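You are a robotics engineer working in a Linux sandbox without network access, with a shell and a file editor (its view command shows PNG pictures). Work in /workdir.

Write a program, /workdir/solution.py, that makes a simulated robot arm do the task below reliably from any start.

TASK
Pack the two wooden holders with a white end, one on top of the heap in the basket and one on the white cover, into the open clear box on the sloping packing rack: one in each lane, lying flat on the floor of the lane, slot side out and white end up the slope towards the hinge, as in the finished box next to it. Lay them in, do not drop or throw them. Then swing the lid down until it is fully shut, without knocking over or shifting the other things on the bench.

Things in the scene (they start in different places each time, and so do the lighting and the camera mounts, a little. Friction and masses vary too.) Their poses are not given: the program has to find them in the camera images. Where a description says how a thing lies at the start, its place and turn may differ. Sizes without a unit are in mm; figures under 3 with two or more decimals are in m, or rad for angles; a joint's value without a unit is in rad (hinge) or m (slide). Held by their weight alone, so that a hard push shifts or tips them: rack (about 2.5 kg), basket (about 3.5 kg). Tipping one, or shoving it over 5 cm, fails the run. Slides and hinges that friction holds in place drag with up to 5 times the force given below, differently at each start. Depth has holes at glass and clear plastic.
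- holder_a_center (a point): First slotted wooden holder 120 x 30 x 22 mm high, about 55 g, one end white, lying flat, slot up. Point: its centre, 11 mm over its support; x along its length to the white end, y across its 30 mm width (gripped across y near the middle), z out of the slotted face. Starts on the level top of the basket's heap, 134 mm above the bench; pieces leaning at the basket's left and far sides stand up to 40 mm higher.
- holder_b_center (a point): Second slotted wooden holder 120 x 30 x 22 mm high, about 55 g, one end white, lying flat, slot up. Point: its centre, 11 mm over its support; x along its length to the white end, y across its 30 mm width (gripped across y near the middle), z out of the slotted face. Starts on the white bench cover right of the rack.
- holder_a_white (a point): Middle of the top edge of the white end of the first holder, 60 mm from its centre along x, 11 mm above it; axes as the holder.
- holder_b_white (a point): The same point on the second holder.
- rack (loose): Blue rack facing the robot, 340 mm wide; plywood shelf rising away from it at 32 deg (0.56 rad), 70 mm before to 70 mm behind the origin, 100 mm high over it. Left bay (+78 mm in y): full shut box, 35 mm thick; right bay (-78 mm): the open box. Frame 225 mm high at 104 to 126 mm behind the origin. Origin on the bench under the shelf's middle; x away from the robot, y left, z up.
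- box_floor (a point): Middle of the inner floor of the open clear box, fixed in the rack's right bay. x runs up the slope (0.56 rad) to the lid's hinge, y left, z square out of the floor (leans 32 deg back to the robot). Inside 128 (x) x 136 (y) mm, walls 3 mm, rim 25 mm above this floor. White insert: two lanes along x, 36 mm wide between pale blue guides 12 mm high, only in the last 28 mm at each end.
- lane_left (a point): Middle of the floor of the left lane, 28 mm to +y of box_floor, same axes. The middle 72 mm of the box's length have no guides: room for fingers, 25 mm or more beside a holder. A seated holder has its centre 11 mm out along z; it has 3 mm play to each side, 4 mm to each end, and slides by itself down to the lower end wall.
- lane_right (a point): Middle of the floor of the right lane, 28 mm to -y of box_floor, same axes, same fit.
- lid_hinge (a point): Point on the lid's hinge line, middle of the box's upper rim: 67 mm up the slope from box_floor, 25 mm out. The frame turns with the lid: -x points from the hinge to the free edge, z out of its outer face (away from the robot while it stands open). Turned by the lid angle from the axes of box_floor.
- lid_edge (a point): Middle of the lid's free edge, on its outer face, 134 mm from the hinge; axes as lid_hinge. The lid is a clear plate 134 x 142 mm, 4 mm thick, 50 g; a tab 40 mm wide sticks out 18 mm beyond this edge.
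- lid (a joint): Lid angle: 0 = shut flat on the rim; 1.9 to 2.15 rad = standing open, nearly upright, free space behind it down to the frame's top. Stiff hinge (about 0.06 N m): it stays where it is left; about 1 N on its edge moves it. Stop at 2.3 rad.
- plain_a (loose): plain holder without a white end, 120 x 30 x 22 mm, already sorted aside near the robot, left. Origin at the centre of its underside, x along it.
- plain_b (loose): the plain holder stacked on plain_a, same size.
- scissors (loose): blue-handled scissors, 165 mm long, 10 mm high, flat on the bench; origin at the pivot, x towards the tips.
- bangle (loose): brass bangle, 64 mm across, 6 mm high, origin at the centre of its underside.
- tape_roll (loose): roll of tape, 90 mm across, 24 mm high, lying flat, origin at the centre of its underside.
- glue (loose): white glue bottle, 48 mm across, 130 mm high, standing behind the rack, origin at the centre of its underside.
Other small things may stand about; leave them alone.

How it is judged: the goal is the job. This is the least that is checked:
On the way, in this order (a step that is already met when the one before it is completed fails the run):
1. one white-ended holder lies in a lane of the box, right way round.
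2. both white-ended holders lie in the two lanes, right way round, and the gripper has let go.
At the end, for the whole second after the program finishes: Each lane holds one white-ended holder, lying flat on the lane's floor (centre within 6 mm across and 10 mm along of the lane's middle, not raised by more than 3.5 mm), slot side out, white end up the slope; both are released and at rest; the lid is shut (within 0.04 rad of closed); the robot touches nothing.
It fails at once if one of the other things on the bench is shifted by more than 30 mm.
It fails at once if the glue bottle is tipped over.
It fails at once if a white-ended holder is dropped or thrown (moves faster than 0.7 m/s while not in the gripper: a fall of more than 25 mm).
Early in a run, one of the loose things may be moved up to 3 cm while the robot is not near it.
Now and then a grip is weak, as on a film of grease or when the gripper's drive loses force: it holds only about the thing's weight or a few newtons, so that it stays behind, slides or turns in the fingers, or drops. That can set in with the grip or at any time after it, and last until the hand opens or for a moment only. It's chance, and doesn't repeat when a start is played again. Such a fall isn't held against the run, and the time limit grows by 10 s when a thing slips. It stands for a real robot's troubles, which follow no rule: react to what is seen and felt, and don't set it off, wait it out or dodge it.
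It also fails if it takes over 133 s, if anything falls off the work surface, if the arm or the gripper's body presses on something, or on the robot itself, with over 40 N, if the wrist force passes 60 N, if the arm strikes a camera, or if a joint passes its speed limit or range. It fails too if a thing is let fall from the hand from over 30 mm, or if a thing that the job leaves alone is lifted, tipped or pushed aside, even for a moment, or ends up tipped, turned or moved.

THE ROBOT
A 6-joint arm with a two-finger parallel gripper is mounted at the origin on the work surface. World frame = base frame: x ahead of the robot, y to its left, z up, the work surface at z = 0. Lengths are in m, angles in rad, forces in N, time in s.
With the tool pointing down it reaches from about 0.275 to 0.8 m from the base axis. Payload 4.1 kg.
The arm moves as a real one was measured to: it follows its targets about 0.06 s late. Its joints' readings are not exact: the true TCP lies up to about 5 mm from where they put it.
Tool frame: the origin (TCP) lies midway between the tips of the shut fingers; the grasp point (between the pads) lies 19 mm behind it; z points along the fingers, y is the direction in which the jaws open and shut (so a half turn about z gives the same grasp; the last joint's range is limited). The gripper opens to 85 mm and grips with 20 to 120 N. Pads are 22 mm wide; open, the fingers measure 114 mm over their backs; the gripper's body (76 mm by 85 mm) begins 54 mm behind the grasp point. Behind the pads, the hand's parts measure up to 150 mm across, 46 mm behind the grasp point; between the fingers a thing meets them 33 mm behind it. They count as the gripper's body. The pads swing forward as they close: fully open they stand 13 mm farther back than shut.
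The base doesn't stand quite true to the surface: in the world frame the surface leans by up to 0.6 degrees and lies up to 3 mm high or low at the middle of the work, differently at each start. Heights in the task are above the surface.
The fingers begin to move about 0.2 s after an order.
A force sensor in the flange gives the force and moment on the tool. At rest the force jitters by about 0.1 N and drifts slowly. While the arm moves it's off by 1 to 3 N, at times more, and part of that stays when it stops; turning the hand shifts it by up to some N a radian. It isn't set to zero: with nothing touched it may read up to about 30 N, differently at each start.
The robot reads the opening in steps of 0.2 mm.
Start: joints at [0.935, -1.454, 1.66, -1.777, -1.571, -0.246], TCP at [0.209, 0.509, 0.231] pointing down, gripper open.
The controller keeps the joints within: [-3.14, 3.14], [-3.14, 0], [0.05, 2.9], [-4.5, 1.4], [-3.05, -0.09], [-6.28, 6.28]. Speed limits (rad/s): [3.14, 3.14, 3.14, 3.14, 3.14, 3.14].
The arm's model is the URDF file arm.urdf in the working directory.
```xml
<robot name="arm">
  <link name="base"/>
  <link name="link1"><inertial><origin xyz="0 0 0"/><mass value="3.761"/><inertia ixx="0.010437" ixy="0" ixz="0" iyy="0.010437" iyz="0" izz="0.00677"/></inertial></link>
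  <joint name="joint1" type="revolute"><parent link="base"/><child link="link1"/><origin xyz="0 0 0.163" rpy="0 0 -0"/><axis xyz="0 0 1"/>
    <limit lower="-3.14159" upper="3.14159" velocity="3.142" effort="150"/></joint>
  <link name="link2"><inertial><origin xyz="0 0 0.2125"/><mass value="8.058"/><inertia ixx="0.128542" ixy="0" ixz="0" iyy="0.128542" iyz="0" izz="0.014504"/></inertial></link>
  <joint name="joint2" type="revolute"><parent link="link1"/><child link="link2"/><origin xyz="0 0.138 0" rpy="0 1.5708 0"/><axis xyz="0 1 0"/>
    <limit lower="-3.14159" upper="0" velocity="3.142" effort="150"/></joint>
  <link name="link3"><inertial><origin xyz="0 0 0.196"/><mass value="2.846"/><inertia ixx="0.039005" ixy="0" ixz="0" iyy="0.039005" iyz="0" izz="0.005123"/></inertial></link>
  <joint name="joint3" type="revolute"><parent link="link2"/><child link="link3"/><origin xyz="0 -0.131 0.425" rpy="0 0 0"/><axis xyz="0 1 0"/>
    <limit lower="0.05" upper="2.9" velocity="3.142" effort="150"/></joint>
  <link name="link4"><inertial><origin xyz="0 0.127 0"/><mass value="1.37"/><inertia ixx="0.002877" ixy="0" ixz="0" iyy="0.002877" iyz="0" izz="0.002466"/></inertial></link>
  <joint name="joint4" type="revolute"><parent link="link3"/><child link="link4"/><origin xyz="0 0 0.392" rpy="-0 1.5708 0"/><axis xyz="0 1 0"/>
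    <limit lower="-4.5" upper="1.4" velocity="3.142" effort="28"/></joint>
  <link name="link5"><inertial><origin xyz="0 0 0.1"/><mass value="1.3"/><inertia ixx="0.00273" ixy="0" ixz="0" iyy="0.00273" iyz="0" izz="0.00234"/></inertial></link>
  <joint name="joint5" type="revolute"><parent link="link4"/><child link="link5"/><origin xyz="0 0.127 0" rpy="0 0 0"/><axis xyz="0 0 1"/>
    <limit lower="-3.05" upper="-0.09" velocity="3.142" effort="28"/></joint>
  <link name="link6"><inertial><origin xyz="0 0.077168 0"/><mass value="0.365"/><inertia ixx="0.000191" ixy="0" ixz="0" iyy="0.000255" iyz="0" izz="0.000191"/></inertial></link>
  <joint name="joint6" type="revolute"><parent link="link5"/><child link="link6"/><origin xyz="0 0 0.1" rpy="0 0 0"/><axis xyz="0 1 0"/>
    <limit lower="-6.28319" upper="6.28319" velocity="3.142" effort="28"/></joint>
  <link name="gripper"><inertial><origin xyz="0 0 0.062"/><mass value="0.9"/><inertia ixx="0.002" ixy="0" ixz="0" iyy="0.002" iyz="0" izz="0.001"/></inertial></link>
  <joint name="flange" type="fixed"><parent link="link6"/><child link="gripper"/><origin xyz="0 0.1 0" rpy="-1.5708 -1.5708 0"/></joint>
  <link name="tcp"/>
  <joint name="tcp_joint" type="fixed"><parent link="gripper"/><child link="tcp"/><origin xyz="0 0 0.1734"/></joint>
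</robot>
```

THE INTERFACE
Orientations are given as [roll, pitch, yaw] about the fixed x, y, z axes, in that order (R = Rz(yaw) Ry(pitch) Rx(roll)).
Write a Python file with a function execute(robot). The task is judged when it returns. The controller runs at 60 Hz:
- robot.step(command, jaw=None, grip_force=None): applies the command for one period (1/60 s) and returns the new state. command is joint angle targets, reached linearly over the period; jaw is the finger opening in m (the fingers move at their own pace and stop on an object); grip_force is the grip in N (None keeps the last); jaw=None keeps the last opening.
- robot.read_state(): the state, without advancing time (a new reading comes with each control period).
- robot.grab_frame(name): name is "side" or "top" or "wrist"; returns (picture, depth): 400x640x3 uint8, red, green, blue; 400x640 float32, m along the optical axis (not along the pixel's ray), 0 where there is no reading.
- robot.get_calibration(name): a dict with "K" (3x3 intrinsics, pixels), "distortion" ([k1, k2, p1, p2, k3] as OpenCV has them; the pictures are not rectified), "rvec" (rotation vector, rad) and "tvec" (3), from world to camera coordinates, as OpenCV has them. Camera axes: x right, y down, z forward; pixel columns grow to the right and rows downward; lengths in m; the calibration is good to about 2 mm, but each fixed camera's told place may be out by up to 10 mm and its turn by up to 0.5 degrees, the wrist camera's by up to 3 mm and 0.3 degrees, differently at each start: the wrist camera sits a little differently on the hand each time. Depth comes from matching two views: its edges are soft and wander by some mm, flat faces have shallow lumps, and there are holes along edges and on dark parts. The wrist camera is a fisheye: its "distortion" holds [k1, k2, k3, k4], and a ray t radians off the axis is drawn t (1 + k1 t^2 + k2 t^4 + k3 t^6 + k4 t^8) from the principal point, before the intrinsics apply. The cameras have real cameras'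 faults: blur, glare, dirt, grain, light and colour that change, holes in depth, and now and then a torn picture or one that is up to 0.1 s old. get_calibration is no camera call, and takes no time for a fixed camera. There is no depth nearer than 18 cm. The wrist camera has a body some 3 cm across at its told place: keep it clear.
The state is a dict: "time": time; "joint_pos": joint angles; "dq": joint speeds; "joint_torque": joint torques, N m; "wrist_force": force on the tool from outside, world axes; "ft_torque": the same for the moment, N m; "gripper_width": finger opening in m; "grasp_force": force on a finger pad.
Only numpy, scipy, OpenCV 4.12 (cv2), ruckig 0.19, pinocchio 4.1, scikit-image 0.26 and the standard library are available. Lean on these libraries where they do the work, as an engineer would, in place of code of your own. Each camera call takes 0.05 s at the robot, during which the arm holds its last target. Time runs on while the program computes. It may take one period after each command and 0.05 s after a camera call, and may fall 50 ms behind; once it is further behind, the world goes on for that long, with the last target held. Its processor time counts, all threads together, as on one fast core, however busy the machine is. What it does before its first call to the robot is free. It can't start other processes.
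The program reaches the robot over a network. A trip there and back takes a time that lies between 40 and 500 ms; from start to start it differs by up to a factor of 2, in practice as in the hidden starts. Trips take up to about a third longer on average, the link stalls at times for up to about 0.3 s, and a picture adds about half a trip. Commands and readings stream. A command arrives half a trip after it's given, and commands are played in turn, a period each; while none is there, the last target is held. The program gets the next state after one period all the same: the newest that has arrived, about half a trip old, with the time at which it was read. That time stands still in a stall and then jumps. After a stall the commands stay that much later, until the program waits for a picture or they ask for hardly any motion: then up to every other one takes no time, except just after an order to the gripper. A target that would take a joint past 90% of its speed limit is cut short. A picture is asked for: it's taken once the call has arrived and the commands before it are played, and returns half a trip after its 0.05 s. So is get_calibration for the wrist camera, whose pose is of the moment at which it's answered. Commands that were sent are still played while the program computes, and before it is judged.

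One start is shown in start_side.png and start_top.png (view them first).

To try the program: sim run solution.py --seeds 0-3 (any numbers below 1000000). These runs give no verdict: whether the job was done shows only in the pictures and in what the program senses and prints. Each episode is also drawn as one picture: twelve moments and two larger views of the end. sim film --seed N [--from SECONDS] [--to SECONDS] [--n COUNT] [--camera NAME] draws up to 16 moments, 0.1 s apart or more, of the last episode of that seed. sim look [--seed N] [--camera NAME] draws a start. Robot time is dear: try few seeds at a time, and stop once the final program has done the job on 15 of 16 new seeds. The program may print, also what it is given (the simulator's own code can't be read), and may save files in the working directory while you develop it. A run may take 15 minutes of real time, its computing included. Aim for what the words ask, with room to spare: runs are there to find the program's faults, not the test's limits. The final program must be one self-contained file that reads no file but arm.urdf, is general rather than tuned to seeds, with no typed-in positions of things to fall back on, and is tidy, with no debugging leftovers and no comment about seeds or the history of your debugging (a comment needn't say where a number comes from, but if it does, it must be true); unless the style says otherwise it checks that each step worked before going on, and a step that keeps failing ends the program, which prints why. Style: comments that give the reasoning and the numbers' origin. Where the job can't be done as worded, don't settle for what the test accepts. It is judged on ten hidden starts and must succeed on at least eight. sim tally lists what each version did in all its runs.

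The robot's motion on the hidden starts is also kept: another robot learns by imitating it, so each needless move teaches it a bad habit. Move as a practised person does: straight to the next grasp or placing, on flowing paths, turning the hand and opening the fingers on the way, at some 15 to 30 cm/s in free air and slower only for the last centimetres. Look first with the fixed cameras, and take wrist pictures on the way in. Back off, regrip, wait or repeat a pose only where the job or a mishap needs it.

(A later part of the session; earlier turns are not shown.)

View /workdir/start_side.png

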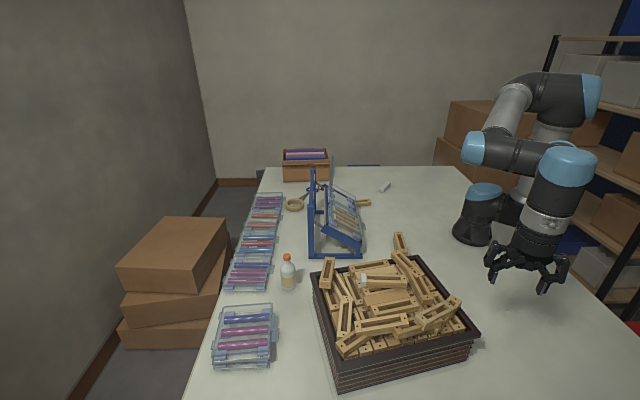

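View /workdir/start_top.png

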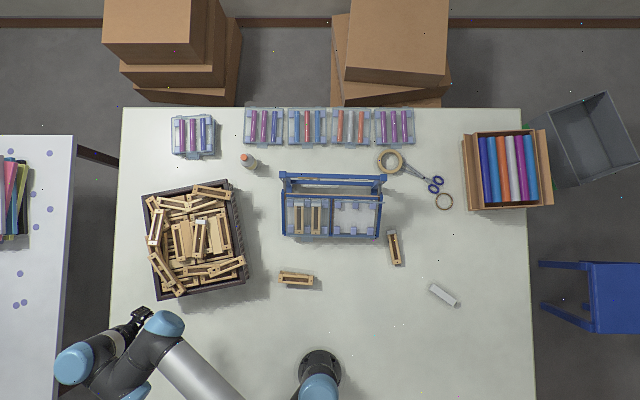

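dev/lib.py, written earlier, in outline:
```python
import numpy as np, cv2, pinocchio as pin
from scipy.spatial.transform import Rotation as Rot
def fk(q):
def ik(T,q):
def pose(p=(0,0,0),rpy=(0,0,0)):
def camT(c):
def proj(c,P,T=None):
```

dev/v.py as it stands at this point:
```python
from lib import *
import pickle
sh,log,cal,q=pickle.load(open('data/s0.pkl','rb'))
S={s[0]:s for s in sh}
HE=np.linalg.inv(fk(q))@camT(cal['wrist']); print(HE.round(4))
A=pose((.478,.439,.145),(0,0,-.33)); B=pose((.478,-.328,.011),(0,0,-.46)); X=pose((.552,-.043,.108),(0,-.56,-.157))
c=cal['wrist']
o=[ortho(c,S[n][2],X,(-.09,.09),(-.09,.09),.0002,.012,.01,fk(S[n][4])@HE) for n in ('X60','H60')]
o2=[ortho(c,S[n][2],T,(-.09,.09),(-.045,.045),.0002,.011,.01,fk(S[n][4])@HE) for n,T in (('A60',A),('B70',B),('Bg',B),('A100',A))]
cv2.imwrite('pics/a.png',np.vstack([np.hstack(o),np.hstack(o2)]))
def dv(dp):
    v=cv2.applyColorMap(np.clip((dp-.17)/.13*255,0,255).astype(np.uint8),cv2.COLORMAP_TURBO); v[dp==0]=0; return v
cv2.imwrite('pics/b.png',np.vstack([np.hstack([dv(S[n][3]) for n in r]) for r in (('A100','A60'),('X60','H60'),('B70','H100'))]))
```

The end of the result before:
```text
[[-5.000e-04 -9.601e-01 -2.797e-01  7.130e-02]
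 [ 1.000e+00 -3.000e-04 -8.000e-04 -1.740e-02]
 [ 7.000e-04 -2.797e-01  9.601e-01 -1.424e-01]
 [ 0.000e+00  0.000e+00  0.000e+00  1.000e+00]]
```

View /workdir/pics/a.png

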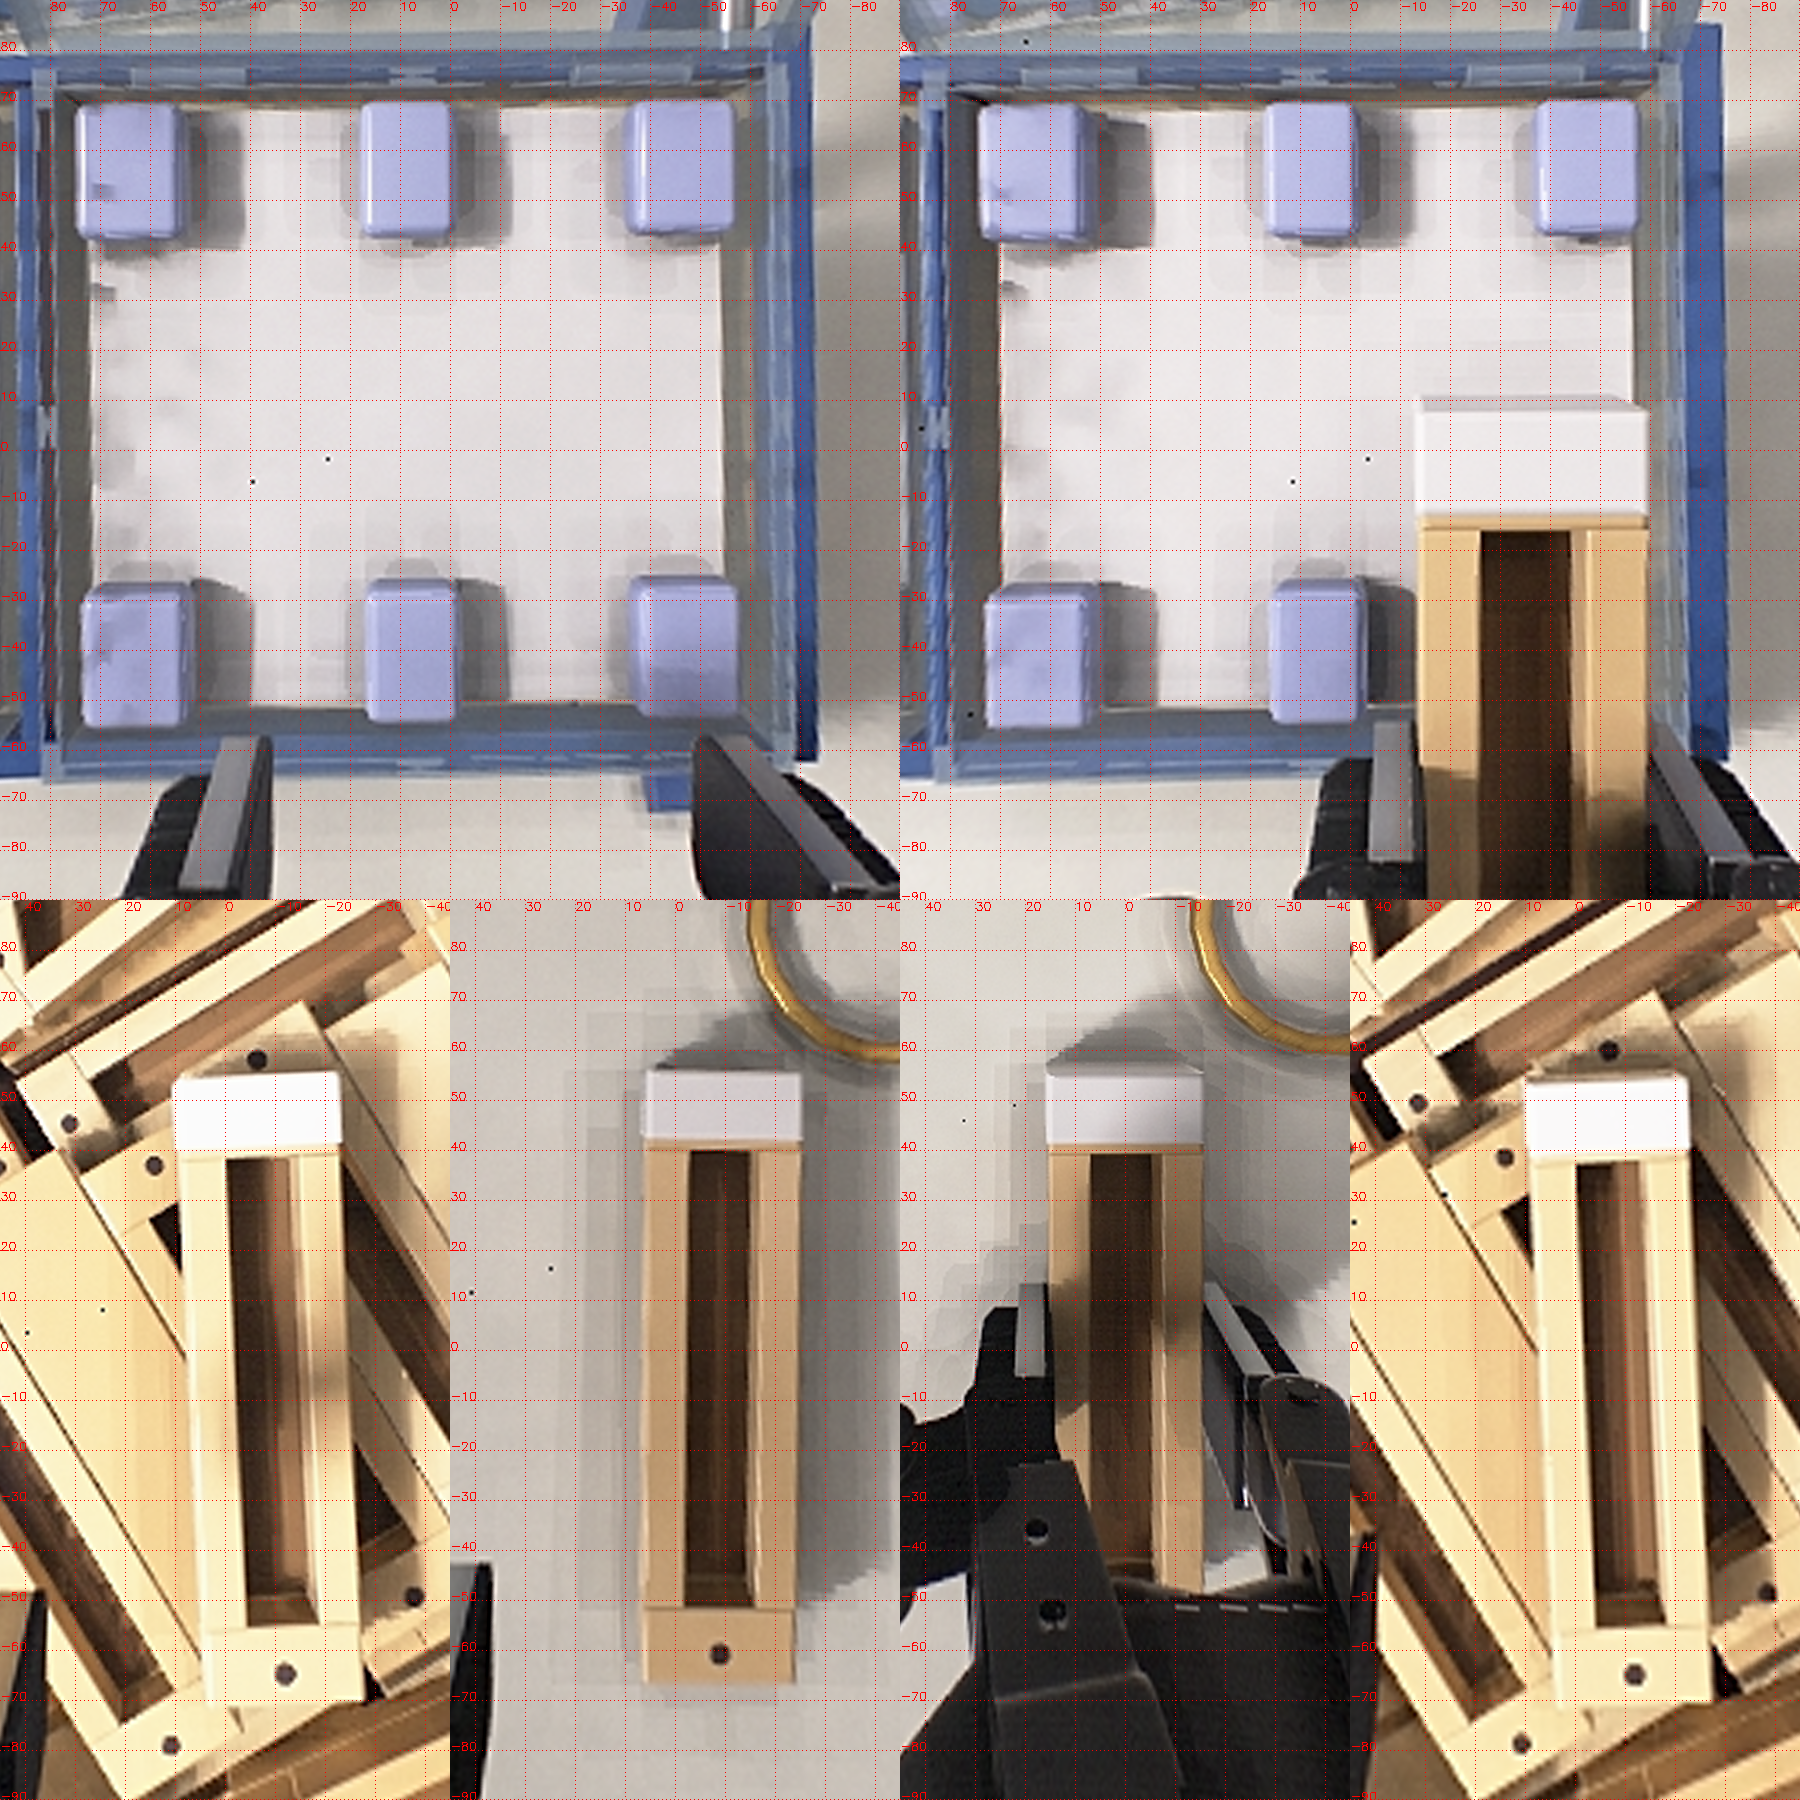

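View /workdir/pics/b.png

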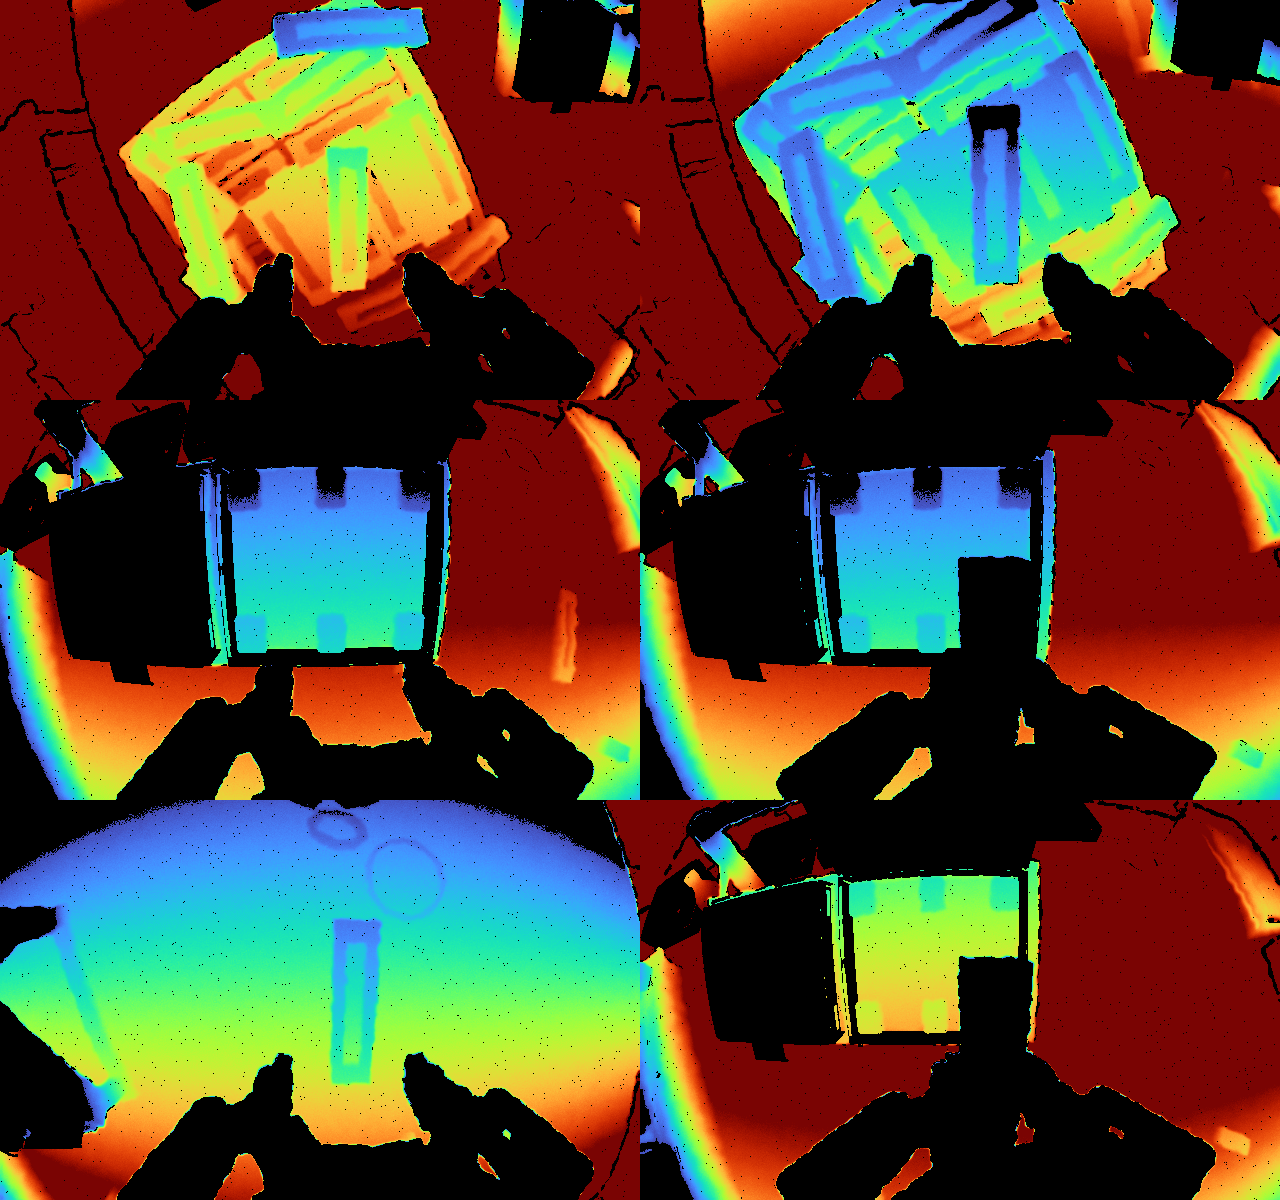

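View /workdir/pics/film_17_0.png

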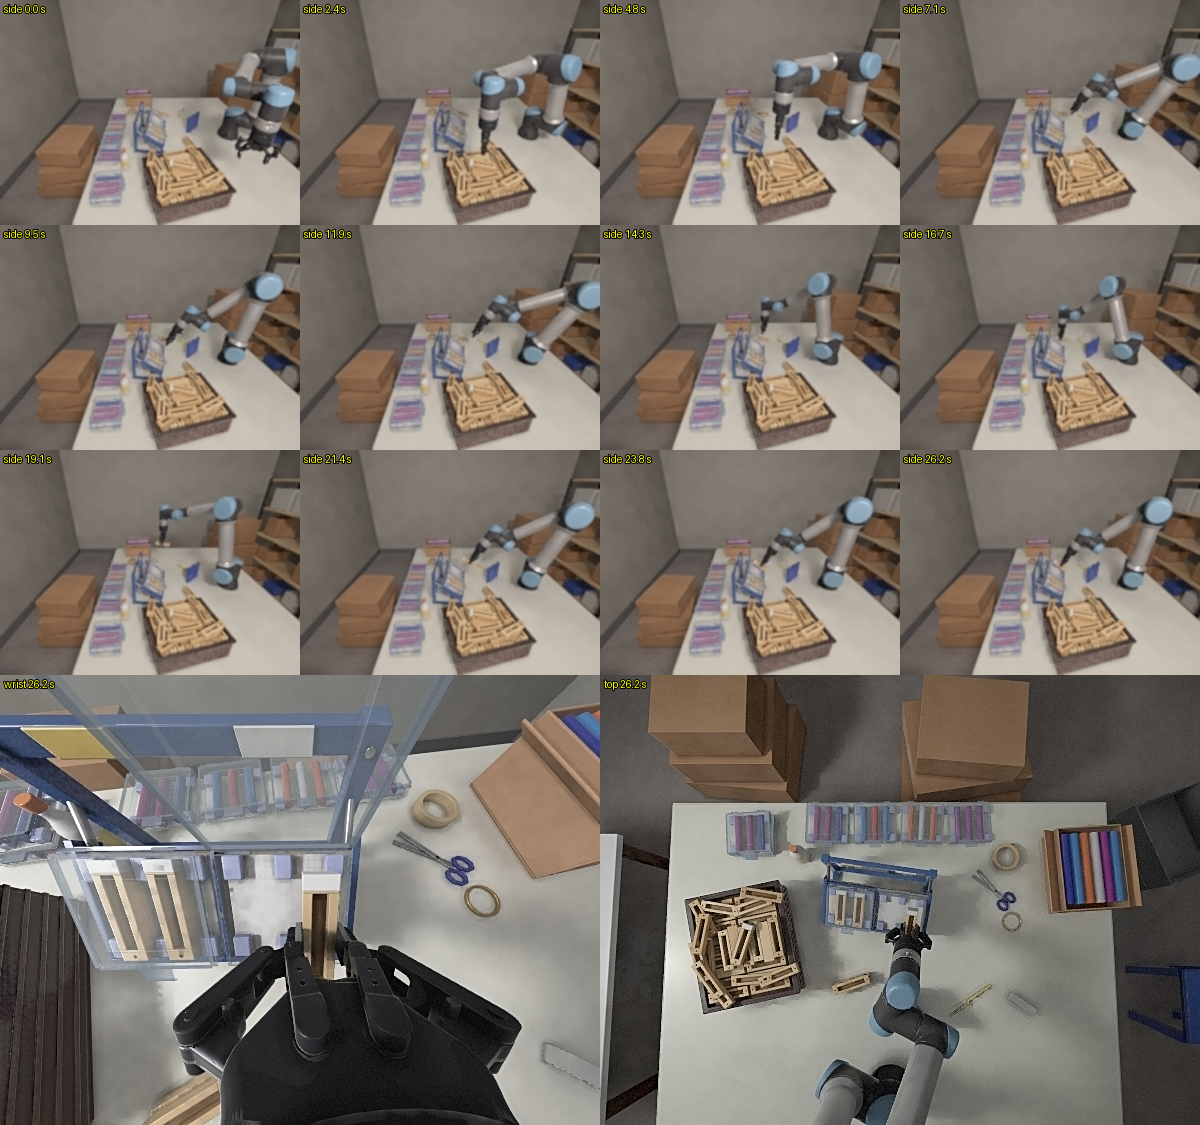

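```bash
cd /workdir; cat >> dev/lib.py <<'E'
def rays(c):
    u,v=np.meshgrid(np.arange(640.),np.arange(400.)); uv=np.stack([u,v],-1).reshape(-1,1,2)
    if len(c['distortion'])==4: xy=cv2.fisheye.undistortPoints(uv,c['K'],c['distortion'])
    else: xy=cv2.undistortPoints(uv,c['K'],c['distortion'])
    return np.concatenate([xy.reshape(400,640,2),np.ones((400,640,1))],-1)
def cloud(c,dp,T):
    return (rays(c)*dp[...,None])@T[:3,:3].T+T[:3,3]
def plane(P,it=5,tol=.002):
    m=np.abs(P[:,2]-np.median(P[:,2]))<.008
    for _ in range(it):
        A=np.c_[P[:,:2],np.ones(len(P))]; k=np.linalg.lstsq(A[m],P[m,2],rcond=None)[0]; r=P[:,2]-A@k; m=np.abs(r)<tol
    return k,r[m].std(),m.sum()
E
cat > dev/v.py <<'E'
from lib import *
import pickle
np.set_printoptions(precision=4,suppress=True)
sh,log,cal,q=pickle.load(open('data/s0.pkl','rb'))
S={s[0]:s for s in sh}
HE=np.linalg.inv(fk(q))@camT(cal['wrist'])
A=pose((.478,.439,.145),(0,0,-.33)); B=pose((.478,-.328,.011),(0,0,-.46)); X=pose((.552,-.043,.108),(0,-.56,-.157))
c=cal['wrist']
for n in ('X120','X60','X60l','H100','H60','H45'):
    P=cloud(c,S[n][3],np.linalg.inv(X)@fk(S[n][4])@HE)[S[n][3]>0]
    print(n,plane(P[(abs(P[:,0]-.008)<.03)&(abs(P[:,1]-.008)<.055)&(abs(P[:,2])<.03)]))
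for n in ('X120','X60','B70','B0','Bup','A100'):
    P=cloud(c,S[n][3],np.linalg.inv(pose((.478,-.328,0)))@fk(S[n][4])@HE)[S[n][3]>0]
    print(n,'table',plane(P[(abs(P[:,0])<.15)&(abs(P[:,1])<(.15 if n!='A100' else .6))&(abs(P[:,2])<.015)]))
for n,T in (('A100',A),('A60',A),('B70',B)):
    P=cloud(c,S[n][3],np.linalg.inv(T)@fk(S[n][4])@HE)[S[n][3]>0]
    p=P[(abs(P[:,0]+.005)<.055)&(abs(P[:,1]+.008)<.014)]; print(n,np.percentile(p[:,2],[5,25,50,60,75,90,98]))
for i in range(8):
  d=pickle.load(open(f'data/g{i}.pkl','rb'))
  for n in ('top','side'):
    cc,fr=d[n]; P=cloud(cc,fr[0][1],np.linalg.inv(pose((.478,0,0)))@camT(cc))[fr[0][1]>0]
    print(i,n,plane(P[(abs(P[:,0])<.35)&(abs(P[:,1])<.6)&(abs(P[:,2])<.04)],tol=.005))
E
python3 dev/v.py
```

```text
X120 (array([ 0.0007,  0.0113, -0.0036]), np.float64(0.0007050613946779414), np.int64(7990))
X60 (array([ 0.0019,  0.0115, -0.0034]), np.float64(0.0006702696089098961), np.int64(13107))
X60l (array([ 0.0037,  0.012 , -0.0035]), np.float64(0.000684568893541946), np.int64(11127))
H100 (array([-0.001 ,  0.0096, -0.0034]), np.float64(0.0006984474043705954), np.int64(7838))
H60 (array([ 0.0014,  0.0105, -0.0033]), np.float64(0.0006670682615710306), np.int64(10682))
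H45 (array([ 0.0012,  0.0116, -0.0032]), np.float64(0.0006314318994425256), np.int64(8679))
X120 table (array([0.0023, 0.0025, 0.0021]), np.float64(0.0007749550363715111), np.int64(20944))
X60 table (array([0.0023, 0.003 , 0.0023]), np.float64(0.0007452885933319398), np.int64(22372))
B70 table (array([0.0023, 0.0052, 0.0031]), np.float64(0.0006854534379034387), np.int64(86611))
B0 table (array([0.0007, 0.0064, 0.0033]), np.float64(0.0005987068151301912), np.int64(1590))
Bup table (array([0.0026, 0.0049, 0.0028]), np.float64(0.0007812627826234154), np.int64(37995))
A100 table (array([ 0.0057,  0.0113, -0.0014]), np.float64(0.0008257515150244393), np.int64(18003))
A100 [0.0069 0.0082 0.0172 0.018  0.0187 0.0193 0.0201]
A60 [0.0069 0.008  0.0154 0.0179 0.0187 0.0193 0.0199]
B70 [0.0023 0.0037 0.013  0.0137 0.0143 0.0148 0.0154]
0 top (array([-0.0013,  0.0067,  0.0016]), np.float64(0.002576762264558052), np.int64(34143))
0 side (array([-0.0081,  0.008 , -0.0026]), np.float64(0.00226483005294804), np.int64(16460))
1 top (array([-0.0105,  0.0071,  0.0022]), np.float64(0.0026112867767987664), np.int64(31098))
1 side (array([-0.0125, -0.0015, -0.0006]), np.float64(0.0022984842009254438), np.int64(16662))
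2 top (array([-0.0081, -0.0004, -0.0063]), np.float64(0.002601459703340137), np.int64(30492))
2 side (array([-0.0091,  0.0011, -0.0046]), np.float64(0.002195029457206705), np.int64(22333))
3 top (array([ 0.0099, -0.003 , -0.003 ]), np.float64(0.0026043368252041447), np.int64(30811))
3 side (array([ 0.0114, -0.0057,  0.0038]), np.float64(0.0022557643259869154), np.int64(17263))
4 top (array([0.0059, 0.0085, 0.0111]), np.float64(0.0026169395856464397), np.int64(31185))
4 side (array([ 0.0095,  0.0089, -0.0081]), np.float64(0.0023225923828256723), np.int64(19083))
5 top (array([ 0.0005,  0.009 , -0.001 ]), np.float64(0.0025888134025611118), np.int64(32513))
5 side (array([ 0.0009,  0.0119, -0.0042]), np.float64(0.0023009713091938755), np.int64(15001))
6 top (array([-0.0046, -0.0049,  0.0007]), np.float64(0.002595977920137838), np.int64(32355))
6 side (array([-0.0012, -0.0001,  0.0053]), np.float64(0.0022906918769873543), np.int64(16904))
7 top (array([-0.002 , -0.0013,  0.    ]), np.float64(0.00259169158732602), np.int64(31633))
7 side (array([-0.0074, -0.0052,  0.0049]), np.float64(0.002273135533762414), np.int64(21217))
```

```bash
cd /workdir; cat > dev/p1.py <<'E'
"""Pack two white-ended holders into the open box on the rack and shut its lid.

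The top camera says roughly where things are. One wrist picture on the way in to each grasp
or placing then measures the target to about a millimetre. At the box that picture shows the
held holder and the lanes together, so the errors of the camera mount and of the joint
readings, each as large as the 3 mm of play in a lane, drop out.

Lengths are in m and poses are 4x4 matrices. "Task" marks figures from the task description,
"measured" figures read off rectified wrist pictures or the robot's own readings.
"""
from collections import namedtuple

import cv2
import numpy as np
import pinocchio as pin
import ruckig
from scipy import ndimage, optimize
from scipy.spatial.transform import Rotation

cv2.setNumThreads(1)  # the time of all threads is added up, so more of them gain nothing


class Failure(Exception):
    """A step that kept failing; the message says why."""


# ---------------------------------------------------------------- geometry

def pose(x=0.0, y=0.0, z=0.0, roll=0.0, pitch=0.0, yaw=0.0):
    T = np.eye(4)
    T[:3, :3] = pin.rpy.rpyToMatrix(float(roll), float(pitch), float(yaw))
    T[:3, 3] = x, y, z
    return T


def apply(T, points):
    return np.asarray(points) @ T[:3, :3].T + T[:3, 3]


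def grid(xs, ys, zs=0.0):
    """All combinations of the coordinates, as rows."""
    return np.stack(np.meshgrid(xs, ys, zs, indexing="ij"), -1).reshape(-1, 3)


def within(points, half_x, half_y, half_z=np.inf):
    return (np.abs(points) < (half_x, half_y, half_z)).all(-1)


def heading(T):
    return np.arctan2(T[1, 0], T[0, 0])


def fit_plane(T, points, bands):
    """T, raised and tilted so that its xy plane runs through the points near that plane.

    Each pass keeps the points within the next band of the last plane, which sheds outliers.
    """
    for band in bands:
        local = apply(inv(T), points)
        local = local[np.abs(local[:, 2]) < band]
        if len(local) < 30:
            return None
        a, b, c = np.linalg.lstsq(np.c_[local[:, :2], np.ones(len(local))], local[:, 2], rcond=None)[0]
        T = T @ pose(z=c, roll=np.arctan(b), pitch=-np.arctan(a))
    return T


inv = np.linalg.inv

# Holder: outer size from the task; slot and white cap measured.
HALF_L, HALF_W, HALF_H = 0.060, 0.015, 0.011
SLOT_L, SLOT_W = 0.045, 0.007  # half sizes
CAP_X = 0.0463                 # where the wood ends and the cap begins

# Rack and box (task). The floor of the box lies 5 mm out from the shelf (measured).
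SLOPE = 0.56
BOX_IN_RACK = pose(0, -0.078, 0.100, pitch=-SLOPE) @ pose(z=0.005)
BAR = pose(0.115, 0, 0.225)    # middle of the top face of the frame's bar, 22 x 340 mm
LANES = (0.028, -0.028)        # left, right
GUIDE_X, GUIDE_H = (0.036, 0.064), 0.012
GUIDES_Y = ((-0.064, -0.046), (-0.010, 0.010), (0.046, 0.064))
RIM = 0.025
HINGE = pose(0.067, 0, RIM)
LID_THICK, LID_REACH = 0.004, 0.152  # reach: hinge to the tip of the tab


def seat(lane):
    """Pose of a seated holder in the frame of the box."""
    return pose(0, LANES[lane], HALF_H)


# ---------------------------------------------------------------- cameras

class Camera:
    """Lens model from a calibration; the wrist camera's four coefficients mark it a fisheye."""

    def __init__(self, calibration, stride):
        self.K = np.asarray(calibration["K"], float)
        self.distortion = np.asarray(calibration["distortion"], float)
        self.fisheye = len(self.distortion) == 4
        world_to_camera = pose(*np.ravel(calibration["tvec"]))
        world_to_camera[:3, :3] = Rotation.from_rotvec(np.ravel(calibration["rvec"])).as_matrix()
        self.pose = inv(world_to_camera)
        self.stride = stride
        pixels = grid(np.arange(0, 400, stride), np.arange(0, 640, stride))[:, None, 1::-1].copy()
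        undistort = cv2.fisheye.undistortPoints if self.fisheye else cv2.undistortPoints
        xy = undistort(pixels, self.K, self.distortion)[:, 0]
        self.rays = np.c_[xy, np.ones(len(xy))]

    def project(self, points):
        """Pixels of points in camera axes (OpenCV's own functions spend most of their time
        on Jacobians, too long for whole rectified pictures)."""
        x, y, z = points[..., 0], points[..., 1], points[..., 2]
        k = self.distortion
        if self.fisheye:
            r = np.sqrt(x * x + y * y) + 1e-12
            t = np.arctan2(r, z)
            scale = t * np.polyval([k[3], k[2], k[1], k[0], 1], t * t) / r
            x, y = x * scale, y * scale
        else:
            x, y = x / z, y / z
            r2 = x * x + y * y
            scale = np.polyval([k[4], k[1], k[0], 1], r2)
            x, y = (x * scale + 2 * k[2] * x * y + k[3] * (r2 + 2 * x * x),
                    y * scale + 2 * k[3] * x * y + k[2] * (r2 + 2 * y * y))
        return np.stack([self.K[0, 0] * x + self.K[0, 2], self.K[1, 1] * y + self.K[1, 2]], -1)


LIGHT, YELLOW = 0, 1  # channels of View.features


class View:
    """One picture with its depth, placed in the world.

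    Colours are reduced to brightness and to red minus blue: wood is positive in the latter,
    the rack and the guides negative, and the bench, the caps and shadows are near zero.
    """

    def __init__(self, camera, camera_pose, picture, depth):
        self.camera, self.pose, self.depth = camera, camera_pose, depth
        self.from_world = inv(camera_pose)
        rgb = picture.astype(np.float32)
        # Most of what is bright and nearly grey is the white bench: take the light's tint from it.
        some = rgb[::8, ::8].reshape(-1, 3)
        grey = some[(np.ptp(some, axis=1) < 0.2 * some[:, 1]) & (some[:, 1] > 90) & (some.max(1) < 250)]
        tint = np.median(grey[:, 0] / grey[:, 2]) if len(grey) > 50 else 1.0
        self.features = cv2.transform(rgb, np.array([[1 / 3, 1 / 3, 1 / 3], [1, 0, -tint]]))
        ranges = depth[::camera.stride, ::camera.stride].ravel()
        self.cloud = apply(camera_pose, camera.rays[ranges > 0] * ranges[ranges > 0, None])

    def pixels(self, points):
        return self.camera.project(apply(self.from_world, points))

    def sample(self, points, image=None, interpolation=cv2.INTER_LINEAR):
        """Features (or another image's values) at world points given as rows or as a 2-D array."""
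        uv = self.pixels(points).astype(np.float32)
        values = cv2.remap(self.features if image is None else image, uv.reshape(len(uv), -1, 2), None,
                           interpolation)
        return values[:, 0] if uv.ndim == 2 else values

    def gap(self, points):
        """How far behind each point the seen surface lies; NaN where there is no depth."""
        seen = self.sample(points, self.depth, cv2.INTER_NEAREST)
        return np.where(seen > 0, seen - apply(self.from_world, points)[..., 2], np.nan)

    def near(self, T, radius):
        """The part of the cloud around a pose."""
        return self.cloud[within(self.cloud - T[:3, 3], radius, radius, radius)]


def match(view, T, template, cell, reach, yaws):
    """Slide and turn a template of the YELLOW feature in the xy plane of T: (best pose, correlation)."""
    xs, ys = ((np.arange(n + 2 * round(reach / cell)) - (n - 1) / 2 - round(reach / cell)) * cell
              for n in template.shape)
    points = grid(xs, ys).reshape(len(xs), len(ys), 3)
    best = (T, -1.0)
    for yaw in yaws:
        turned = T @ pose(yaw=yaw)
        patch = np.ascontiguousarray(view.sample(apply(turned, points))[..., YELLOW])
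        _, score, _, (col, row) = cv2.minMaxLoc(cv2.matchTemplate(patch, template, cv2.TM_CCOEFF_NORMED))
        if score > best[1]:
            best = (turned @ pose(row * cell - reach, col * cell - reach), score)
    return best


def edge(start, end, falling, channel):
    """Samples every 2 mm of a model edge: point, direction in which the feature falls, channel."""
    points = np.linspace(start, end, int(np.linalg.norm(np.subtract(end, start)) / 0.002) + 1)
    return np.c_[points, np.tile([*falling, 0, channel], (len(points), 1))]


def fit_edges(view, T, edges, sigma, reaches):
    """Move T until the model's edges lie on those in the picture: (pose, share that do).

    sigma says how well T is known already in x, y, z, roll, pitch and yaw of its own frame.
    Each pass looks for the steepest fall within the next reach, in steps of 0.25 mm.
    """
    points, falling, channel = edges[:, :3], edges[:, 3:6], edges[:, 6].astype(int)
    rows, sigma, step = np.arange(len(edges)), np.asarray(sigma), 0.00025
    # Neighbouring samples share their errors (blur, rounded corners), so all of them
    # together are trusted like 10 independent ones that are good to half a pixel.
    weight = np.sqrt(10 / len(edges)) / 0.5
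    move = np.zeros(6)
    for reach in reaches:
        now = T @ pose(*move * sigma)
        offsets = np.arange(-reach, reach + step / 2, step)
        lines = apply(now, points[:, None] + offsets[:, None] * falling[:, None])
        profiles = view.sample(lines)[rows, :, channel]
        fall = -ndimage.gaussian_filter1d(profiles, 2.0, axis=1, order=1, mode="nearest")
        peak = fall.argmax(1)
        found = (fall.max(1) > 0.6) & (peak > 0) & (peak < len(offsets) - 1)
        target = view.pixels(lines[rows, peak])
        along = np.cross(falling, [0, 0, 0.001])
        tangent = view.pixels(apply(now, points + along)) - view.pixels(apply(now, points))
        normal = tangent[:, ::-1] * (1, -1) / np.linalg.norm(tangent, axis=1, keepdims=True)

        def misses(m):
            return ((view.pixels(apply(T @ pose(*m * sigma), points)) - target) * normal).sum(1)

        def residuals(m):
            # arcsinh: samples more than a pixel off (shadows, things in front) count for little
            return np.r_[weight * np.arcsinh(2 * misses(m)[found]) / 2, m]

        move = optimize.least_squares(residuals, move, method="lm", xtol=1e-3, ftol=1e-3).x
    return T @ pose(*move * sigma), np.mean(found & (np.abs(misses(move)) < 1.2))


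# ---------------------------------------------------------------- finding the rack and the box

def find_bench(view):
    """The bench's plane. It is within 3 mm and 0.6 deg of z = 0; the camera adds 10 mm and 0.5 deg."""
    bench = fit_plane(np.eye(4), view.cloud[within(view.cloud, 0.8, 0.8, 0.04)][::5], (0.04, 0.012, 0.006))
    if bench is None:
        raise Failure("the top camera does not show the bench")
    return bench


def find_rack(view, bench, cloud):
    """Rack pose from its top bar, the one long blue thing 225 mm above the bench; or None."""
    local = apply(inv(bench), cloud)
    high = within(local - (0, 0, BAR[2, 3]), 0.9, 0.9, 0.025)
    if high.sum() < 30:
        return None
    colour = view.sample(cloud[high][:30000])
    blue = local[high][:30000][colour[:, YELLOW] < -0.06 * colour[:, LIGHT], :2]
    if len(blue) < 30:
        return None
    blue = blue[np.linalg.norm(blue - np.median(blue, axis=0), axis=1) < 0.25]
    dx, dy, x, y = cv2.fitLine(blue.astype(np.float32) * 1000, cv2.DIST_WELSCH, 0, 0.01, 0.01).ravel()
    guess = bench @ pose(x / 1000, y / 1000, BAR[2, 3], yaw=np.arctan(-dx / dy))  # it faces the robot
    template = np.pad(np.full((11, 170), -1, np.float32), ((4, 4), (12, 12)))     # 2 mm cells
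    bar, score = match(view, guess, template, 0.002, 0.06, np.linspace(-0.045, 0.045, 7))
    return bar @ inv(BAR) if score > 0.4 else None


def guide_template(cell):
    xs = np.abs(np.arange(-0.064 + cell / 2, 0.064, cell))[:, None]
    ys = np.arange(-0.064 + cell / 2, 0.064, cell)[None]
    return -((xs > GUIDE_X[0]) * sum((lo < ys) & (ys < hi) for lo, hi in GUIDES_Y)).astype(np.float32)


def guide_edges(view, box):
    """The guides' outlines against the white floor, as far as the camera has them in sight.

    A side that faces the camera ends at the floor; one that faces away ends at its top edge.
    """
    eye = apply(inv(box), view.pose[:3, 3])
    sides = []
    for end in (-1, 1):
        near, far = end * (GUIDE_X[0] + 0.004), end * (GUIDE_X[1] - 0.008)
        for lo, hi in GUIDES_Y:
            sides.append(((end * GUIDE_X[0], lo + 0.004), (end * GUIDE_X[0], hi - 0.004), (-end, 0)))
            sides += [((near, y), (far, y), (0, out)) for y, out in ((lo, -1), (hi, 1)) if abs(y) < 0.05]
    edges = []
    for start, stop, out in sides:
        z = 0.0 if np.dot(eye[:2] - start, out) > 0 else GUIDE_H
        edges.append(edge((*start, z), (*stop, z), np.negative(out), YELLOW))
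    edges = np.vstack(edges)
    beside = edges[:, :3] - 0.004 * edges[:, 3:6]
    return edges[view.gap(apply(box, beside)) > -0.005]


def find_box(view, guess):
    """Pose of the box's floor from a wrist view, or None.

    The guess may be 50 mm out (20 from the top camera, 30 if the rack has been moved).
    The depth gives the floor's plane and the six blue guides the place within it.
    """
    cloud = view.near(guess, 0.16)
    tops = pose(z=GUIDE_H / 2)
    box = guess
    for reach, yaws in ((0.06, np.linspace(-0.16, 0.16, 9)), (0.012, np.linspace(-0.04, 0.04, 5))):
        local = apply(inv(box), cloud)
        inside = within(local, 0.055, 0.06, 0.045)
        if inside.sum() < 200:
            return None
        # The floor is the largest flat patch; holders and guides stand on it.
        counts, levels = np.histogram(local[inside, 2], np.arange(-0.045, 0.046, 0.003))
        level = levels[np.argmax(np.convolve(counts, (1, 1), "valid")) + 1]
        box = fit_plane(box @ pose(z=level), cloud[inside], (0.006, 0.003, 0.002))
        if box is None:
            return None
        # Wood is clipped to neutral, so that a holder counts as floor.
        box = match(view, box @ tops, guide_template(0.002), 0.002, reach, yaws)[0] @ inv(tops)
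    edges = guide_edges(view, box)
    if len(edges) < 30:
        return None
    box, share = fit_edges(view, box, edges, (0.005, 0.005, 1e-5, 1e-5, 1e-5, 0.05), (0.005, 0.002))
    return box if share > 0.6 else None


# ---------------------------------------------------------------- finding holders

class HeightMap:
    """Highest point over each square cell of a level window."""

    def __init__(self, corner, size, cell):
        self.corner, self.cell = np.asarray(corner, float), cell
        self.z = np.full(np.round(np.divide(size, cell)).astype(int), -np.inf, np.float32)

    def index(self, points):
        ij = np.floor((points[..., :2] - self.corner) / self.cell).astype(int)
        return ij, ((ij >= 0) & (ij < self.z.shape)).all(-1)

    def add(self, points):
        ij, inside = self.index(points)
        np.maximum.at(self.z, tuple(ij[inside].T), points[inside, 2].astype(np.float32))
        return self

    def at(self, points):
        ij, inside = self.index(points)
        ij = np.where(inside[..., None], ij, 0)
        return np.where(inside, self.z[ij[..., 0], ij[..., 1]], -np.inf)


def spot_holders(view, corner, size):
    """Rough level poses of the slot-up, white-ended holders in a window, the clearest first.

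    The picture is draped over the depth and seen from above, so that holders have their true
    size at any height. Slots are found first and their ends judged afterwards: searched as
    one pattern, a plain holder with white bench beyond it would pass for a white-ended one.
    """
    cell = 0.0025
    relief = HeightMap(corner, size, 2 * cell).add(view.cloud[view.cloud[:, 2] > -0.05]).z
    known = np.isfinite(relief)
    if not known.any():
        return []
    relief = relief[tuple(ndimage.distance_transform_edt(~known, return_distances=False, return_indices=True))]
    relief = cv2.morphologyEx(relief, cv2.MORPH_CLOSE, np.ones((4, 4)))  # bridges the slots
    relief = cv2.resize(cv2.blur(relief, (3, 3)), None, fx=2, fy=2)
    points = grid(*(c + (np.arange(n) + 0.5) * cell for c, n in zip(corner, relief.shape)))
    points[:, 2] = relief.ravel()
    points = points.reshape(*relief.shape, 3)
    features = cv2.GaussianBlur(view.sample(points), (0, 0), 0.7)
    light = np.log(features[..., LIGHT] + 10)
    yellow = features[..., YELLOW] / (features[..., LIGHT] + 10)

    # Candidate centres: dark furrows in wood that have depth (those under a clear lid have none).
    centre = ((cv2.morphologyEx(light, cv2.MORPH_BLACKHAT, np.ones((9, 9))) > 0.06)
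              & (cv2.blur(yellow, (9, 9)) > 0.04)
              & (cv2.resize(cv2.blur(known.astype(np.float32), (5, 5)), None, fx=2, fy=2) > 0.5))
    margin = int(HALF_L / cell) + 2
    rows, cols = np.nonzero(centre[margin:-margin, margin:-margin])
    if not len(rows):
        return []
    flat = (rows + margin) * relief.shape[1] + cols + margin

    def probe(image, at, yaw, xs, y):
        offsets = np.round(apply(pose(yaw=yaw), grid(xs, y))[:, :2] / cell).astype(int)
        return image.ravel()[(offsets @ (relief.shape[1], 1))[:, None] + at]

    along, across = np.linspace(-0.036, 0.036, 7), (-0.005, 0.0, 0.005)
    yaws = np.arange(0, np.pi, np.pi / 30)
    scores = []
    for yaw in yaws:
        slot = probe(light, flat, yaw, along, 0.0)
        rails = np.minimum(probe(light, flat, yaw, along, 0.011), probe(light, flat, yaw, along, -0.011)) - slot
        ends = np.minimum(*(probe(light, flat, yaw, (s * 0.049, s * 0.054), across).mean(0) for s in (-1, 1)))
        inner = probe(light, flat, yaw, (-0.040, 0.040), 0.0).max(0)
        scores.append(np.minimum(rails.mean(0) - rails.std(0) / 2, 1.5 * (ends - inner)) + 0.3 * (ends - inner))
    scores = np.array(scores)
    best, best_yaw = scores.max(0), yaws[scores.argmax(0)]

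    holders = []
    while best.max() > 0.04:
        i = best.argmax()
        at, yaw, contrast = flat[i:i + 1], best_yaw[i], best[i]
        best[np.hypot(rows - rows[i], cols - cols[i]) < 0.02 / cell] = 0
        wood = np.median(probe(yellow, at, yaw, along, (-0.011, 0.011)))
        rails = np.median(probe(light, at, yaw, along, (-0.011, 0.011)))
        for turn in (yaw, yaw + np.pi):
            cap, tail = (probe(yellow, at, turn, (s * 0.051, s * 0.055), across).mean() for s in (1, -1))
            bright = probe(light, at, turn, (0.051, 0.055), across).mean() > rails - 0.25
            if bright and wood > 0.04 and cap < 0.5 * min(wood, tail):
                x, y, z = points.reshape(-1, 3)[at[0]]
                holders.append((contrast * (1 - max(cap, 0) / wood), pose(x, y, z - HALF_H, yaw=turn)))
    return [T for _, T in sorted(holders, key=lambda h: -h[0])], sorted([round(float(h[0]),2) for h in holders])[::-1]
E
cat > dev/t1.py <<'E'
import pickle,time,sys
exec(open('dev/p1.py').read())
np.set_printoptions(precision=3,suppress=True)
ims=[]
for i in range(16):
    d=pickle.load(open(f'data/g{i}.pkl','rb'))
    c,fr=d['top']; t0=time.process_time()
    cam=Camera(c,1); v=View(cam,cam.pose,*fr[0]); t1=time.process_time()
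    b=find_bench(v); r=find_rack(v,b,v.cloud[v.cloud[:,0]>.35]); t2=time.process_time()
    H,sc=spot_holders(v,(.15,-.7),(.7,1.4)); t3=time.process_time()
    print(i,None if r is None else (r[:3,3],round(heading(r),3)),[(h[:3,3],round(float(heading(h)),2)) for h in H],sc,np.diff([t0,t1,t2,t3]))
    im=cv2.resize(fr[0][0][...,::-1],None,fx=1.25,fy=1.25)
    def poly(T,P,col): cv2.polylines(im,[np.int32((v.pixels(apply(T,P))+.5)*1.25*16-8)],True,col,1,cv2.LINE_AA,4)
    R=lambda a,b,z:np.array([[a,b,z],[a,-b,z],[-a,-b,z],[-a,b,z]])
    if r is not None: poly(r@BAR,R(.011,.17,0),(0,0,255)); poly(r@BOX_IN_RACK,R(.064,.068,0),(0,0,255))
    for k,h in enumerate(H): poly(h,np.array([[.07,0,.011],[-.06,-.015,.011],[-.06,.015,.011]]),(0,255,0) if k<2 else (255,0,255))
    ims.append(im[112:437,125:625])
cv2.imwrite('pics/a.png',np.vstack([np.hstack(ims[i:i+4]) for i in range(0,16,4)]))
E
python3 dev/t1.py
```

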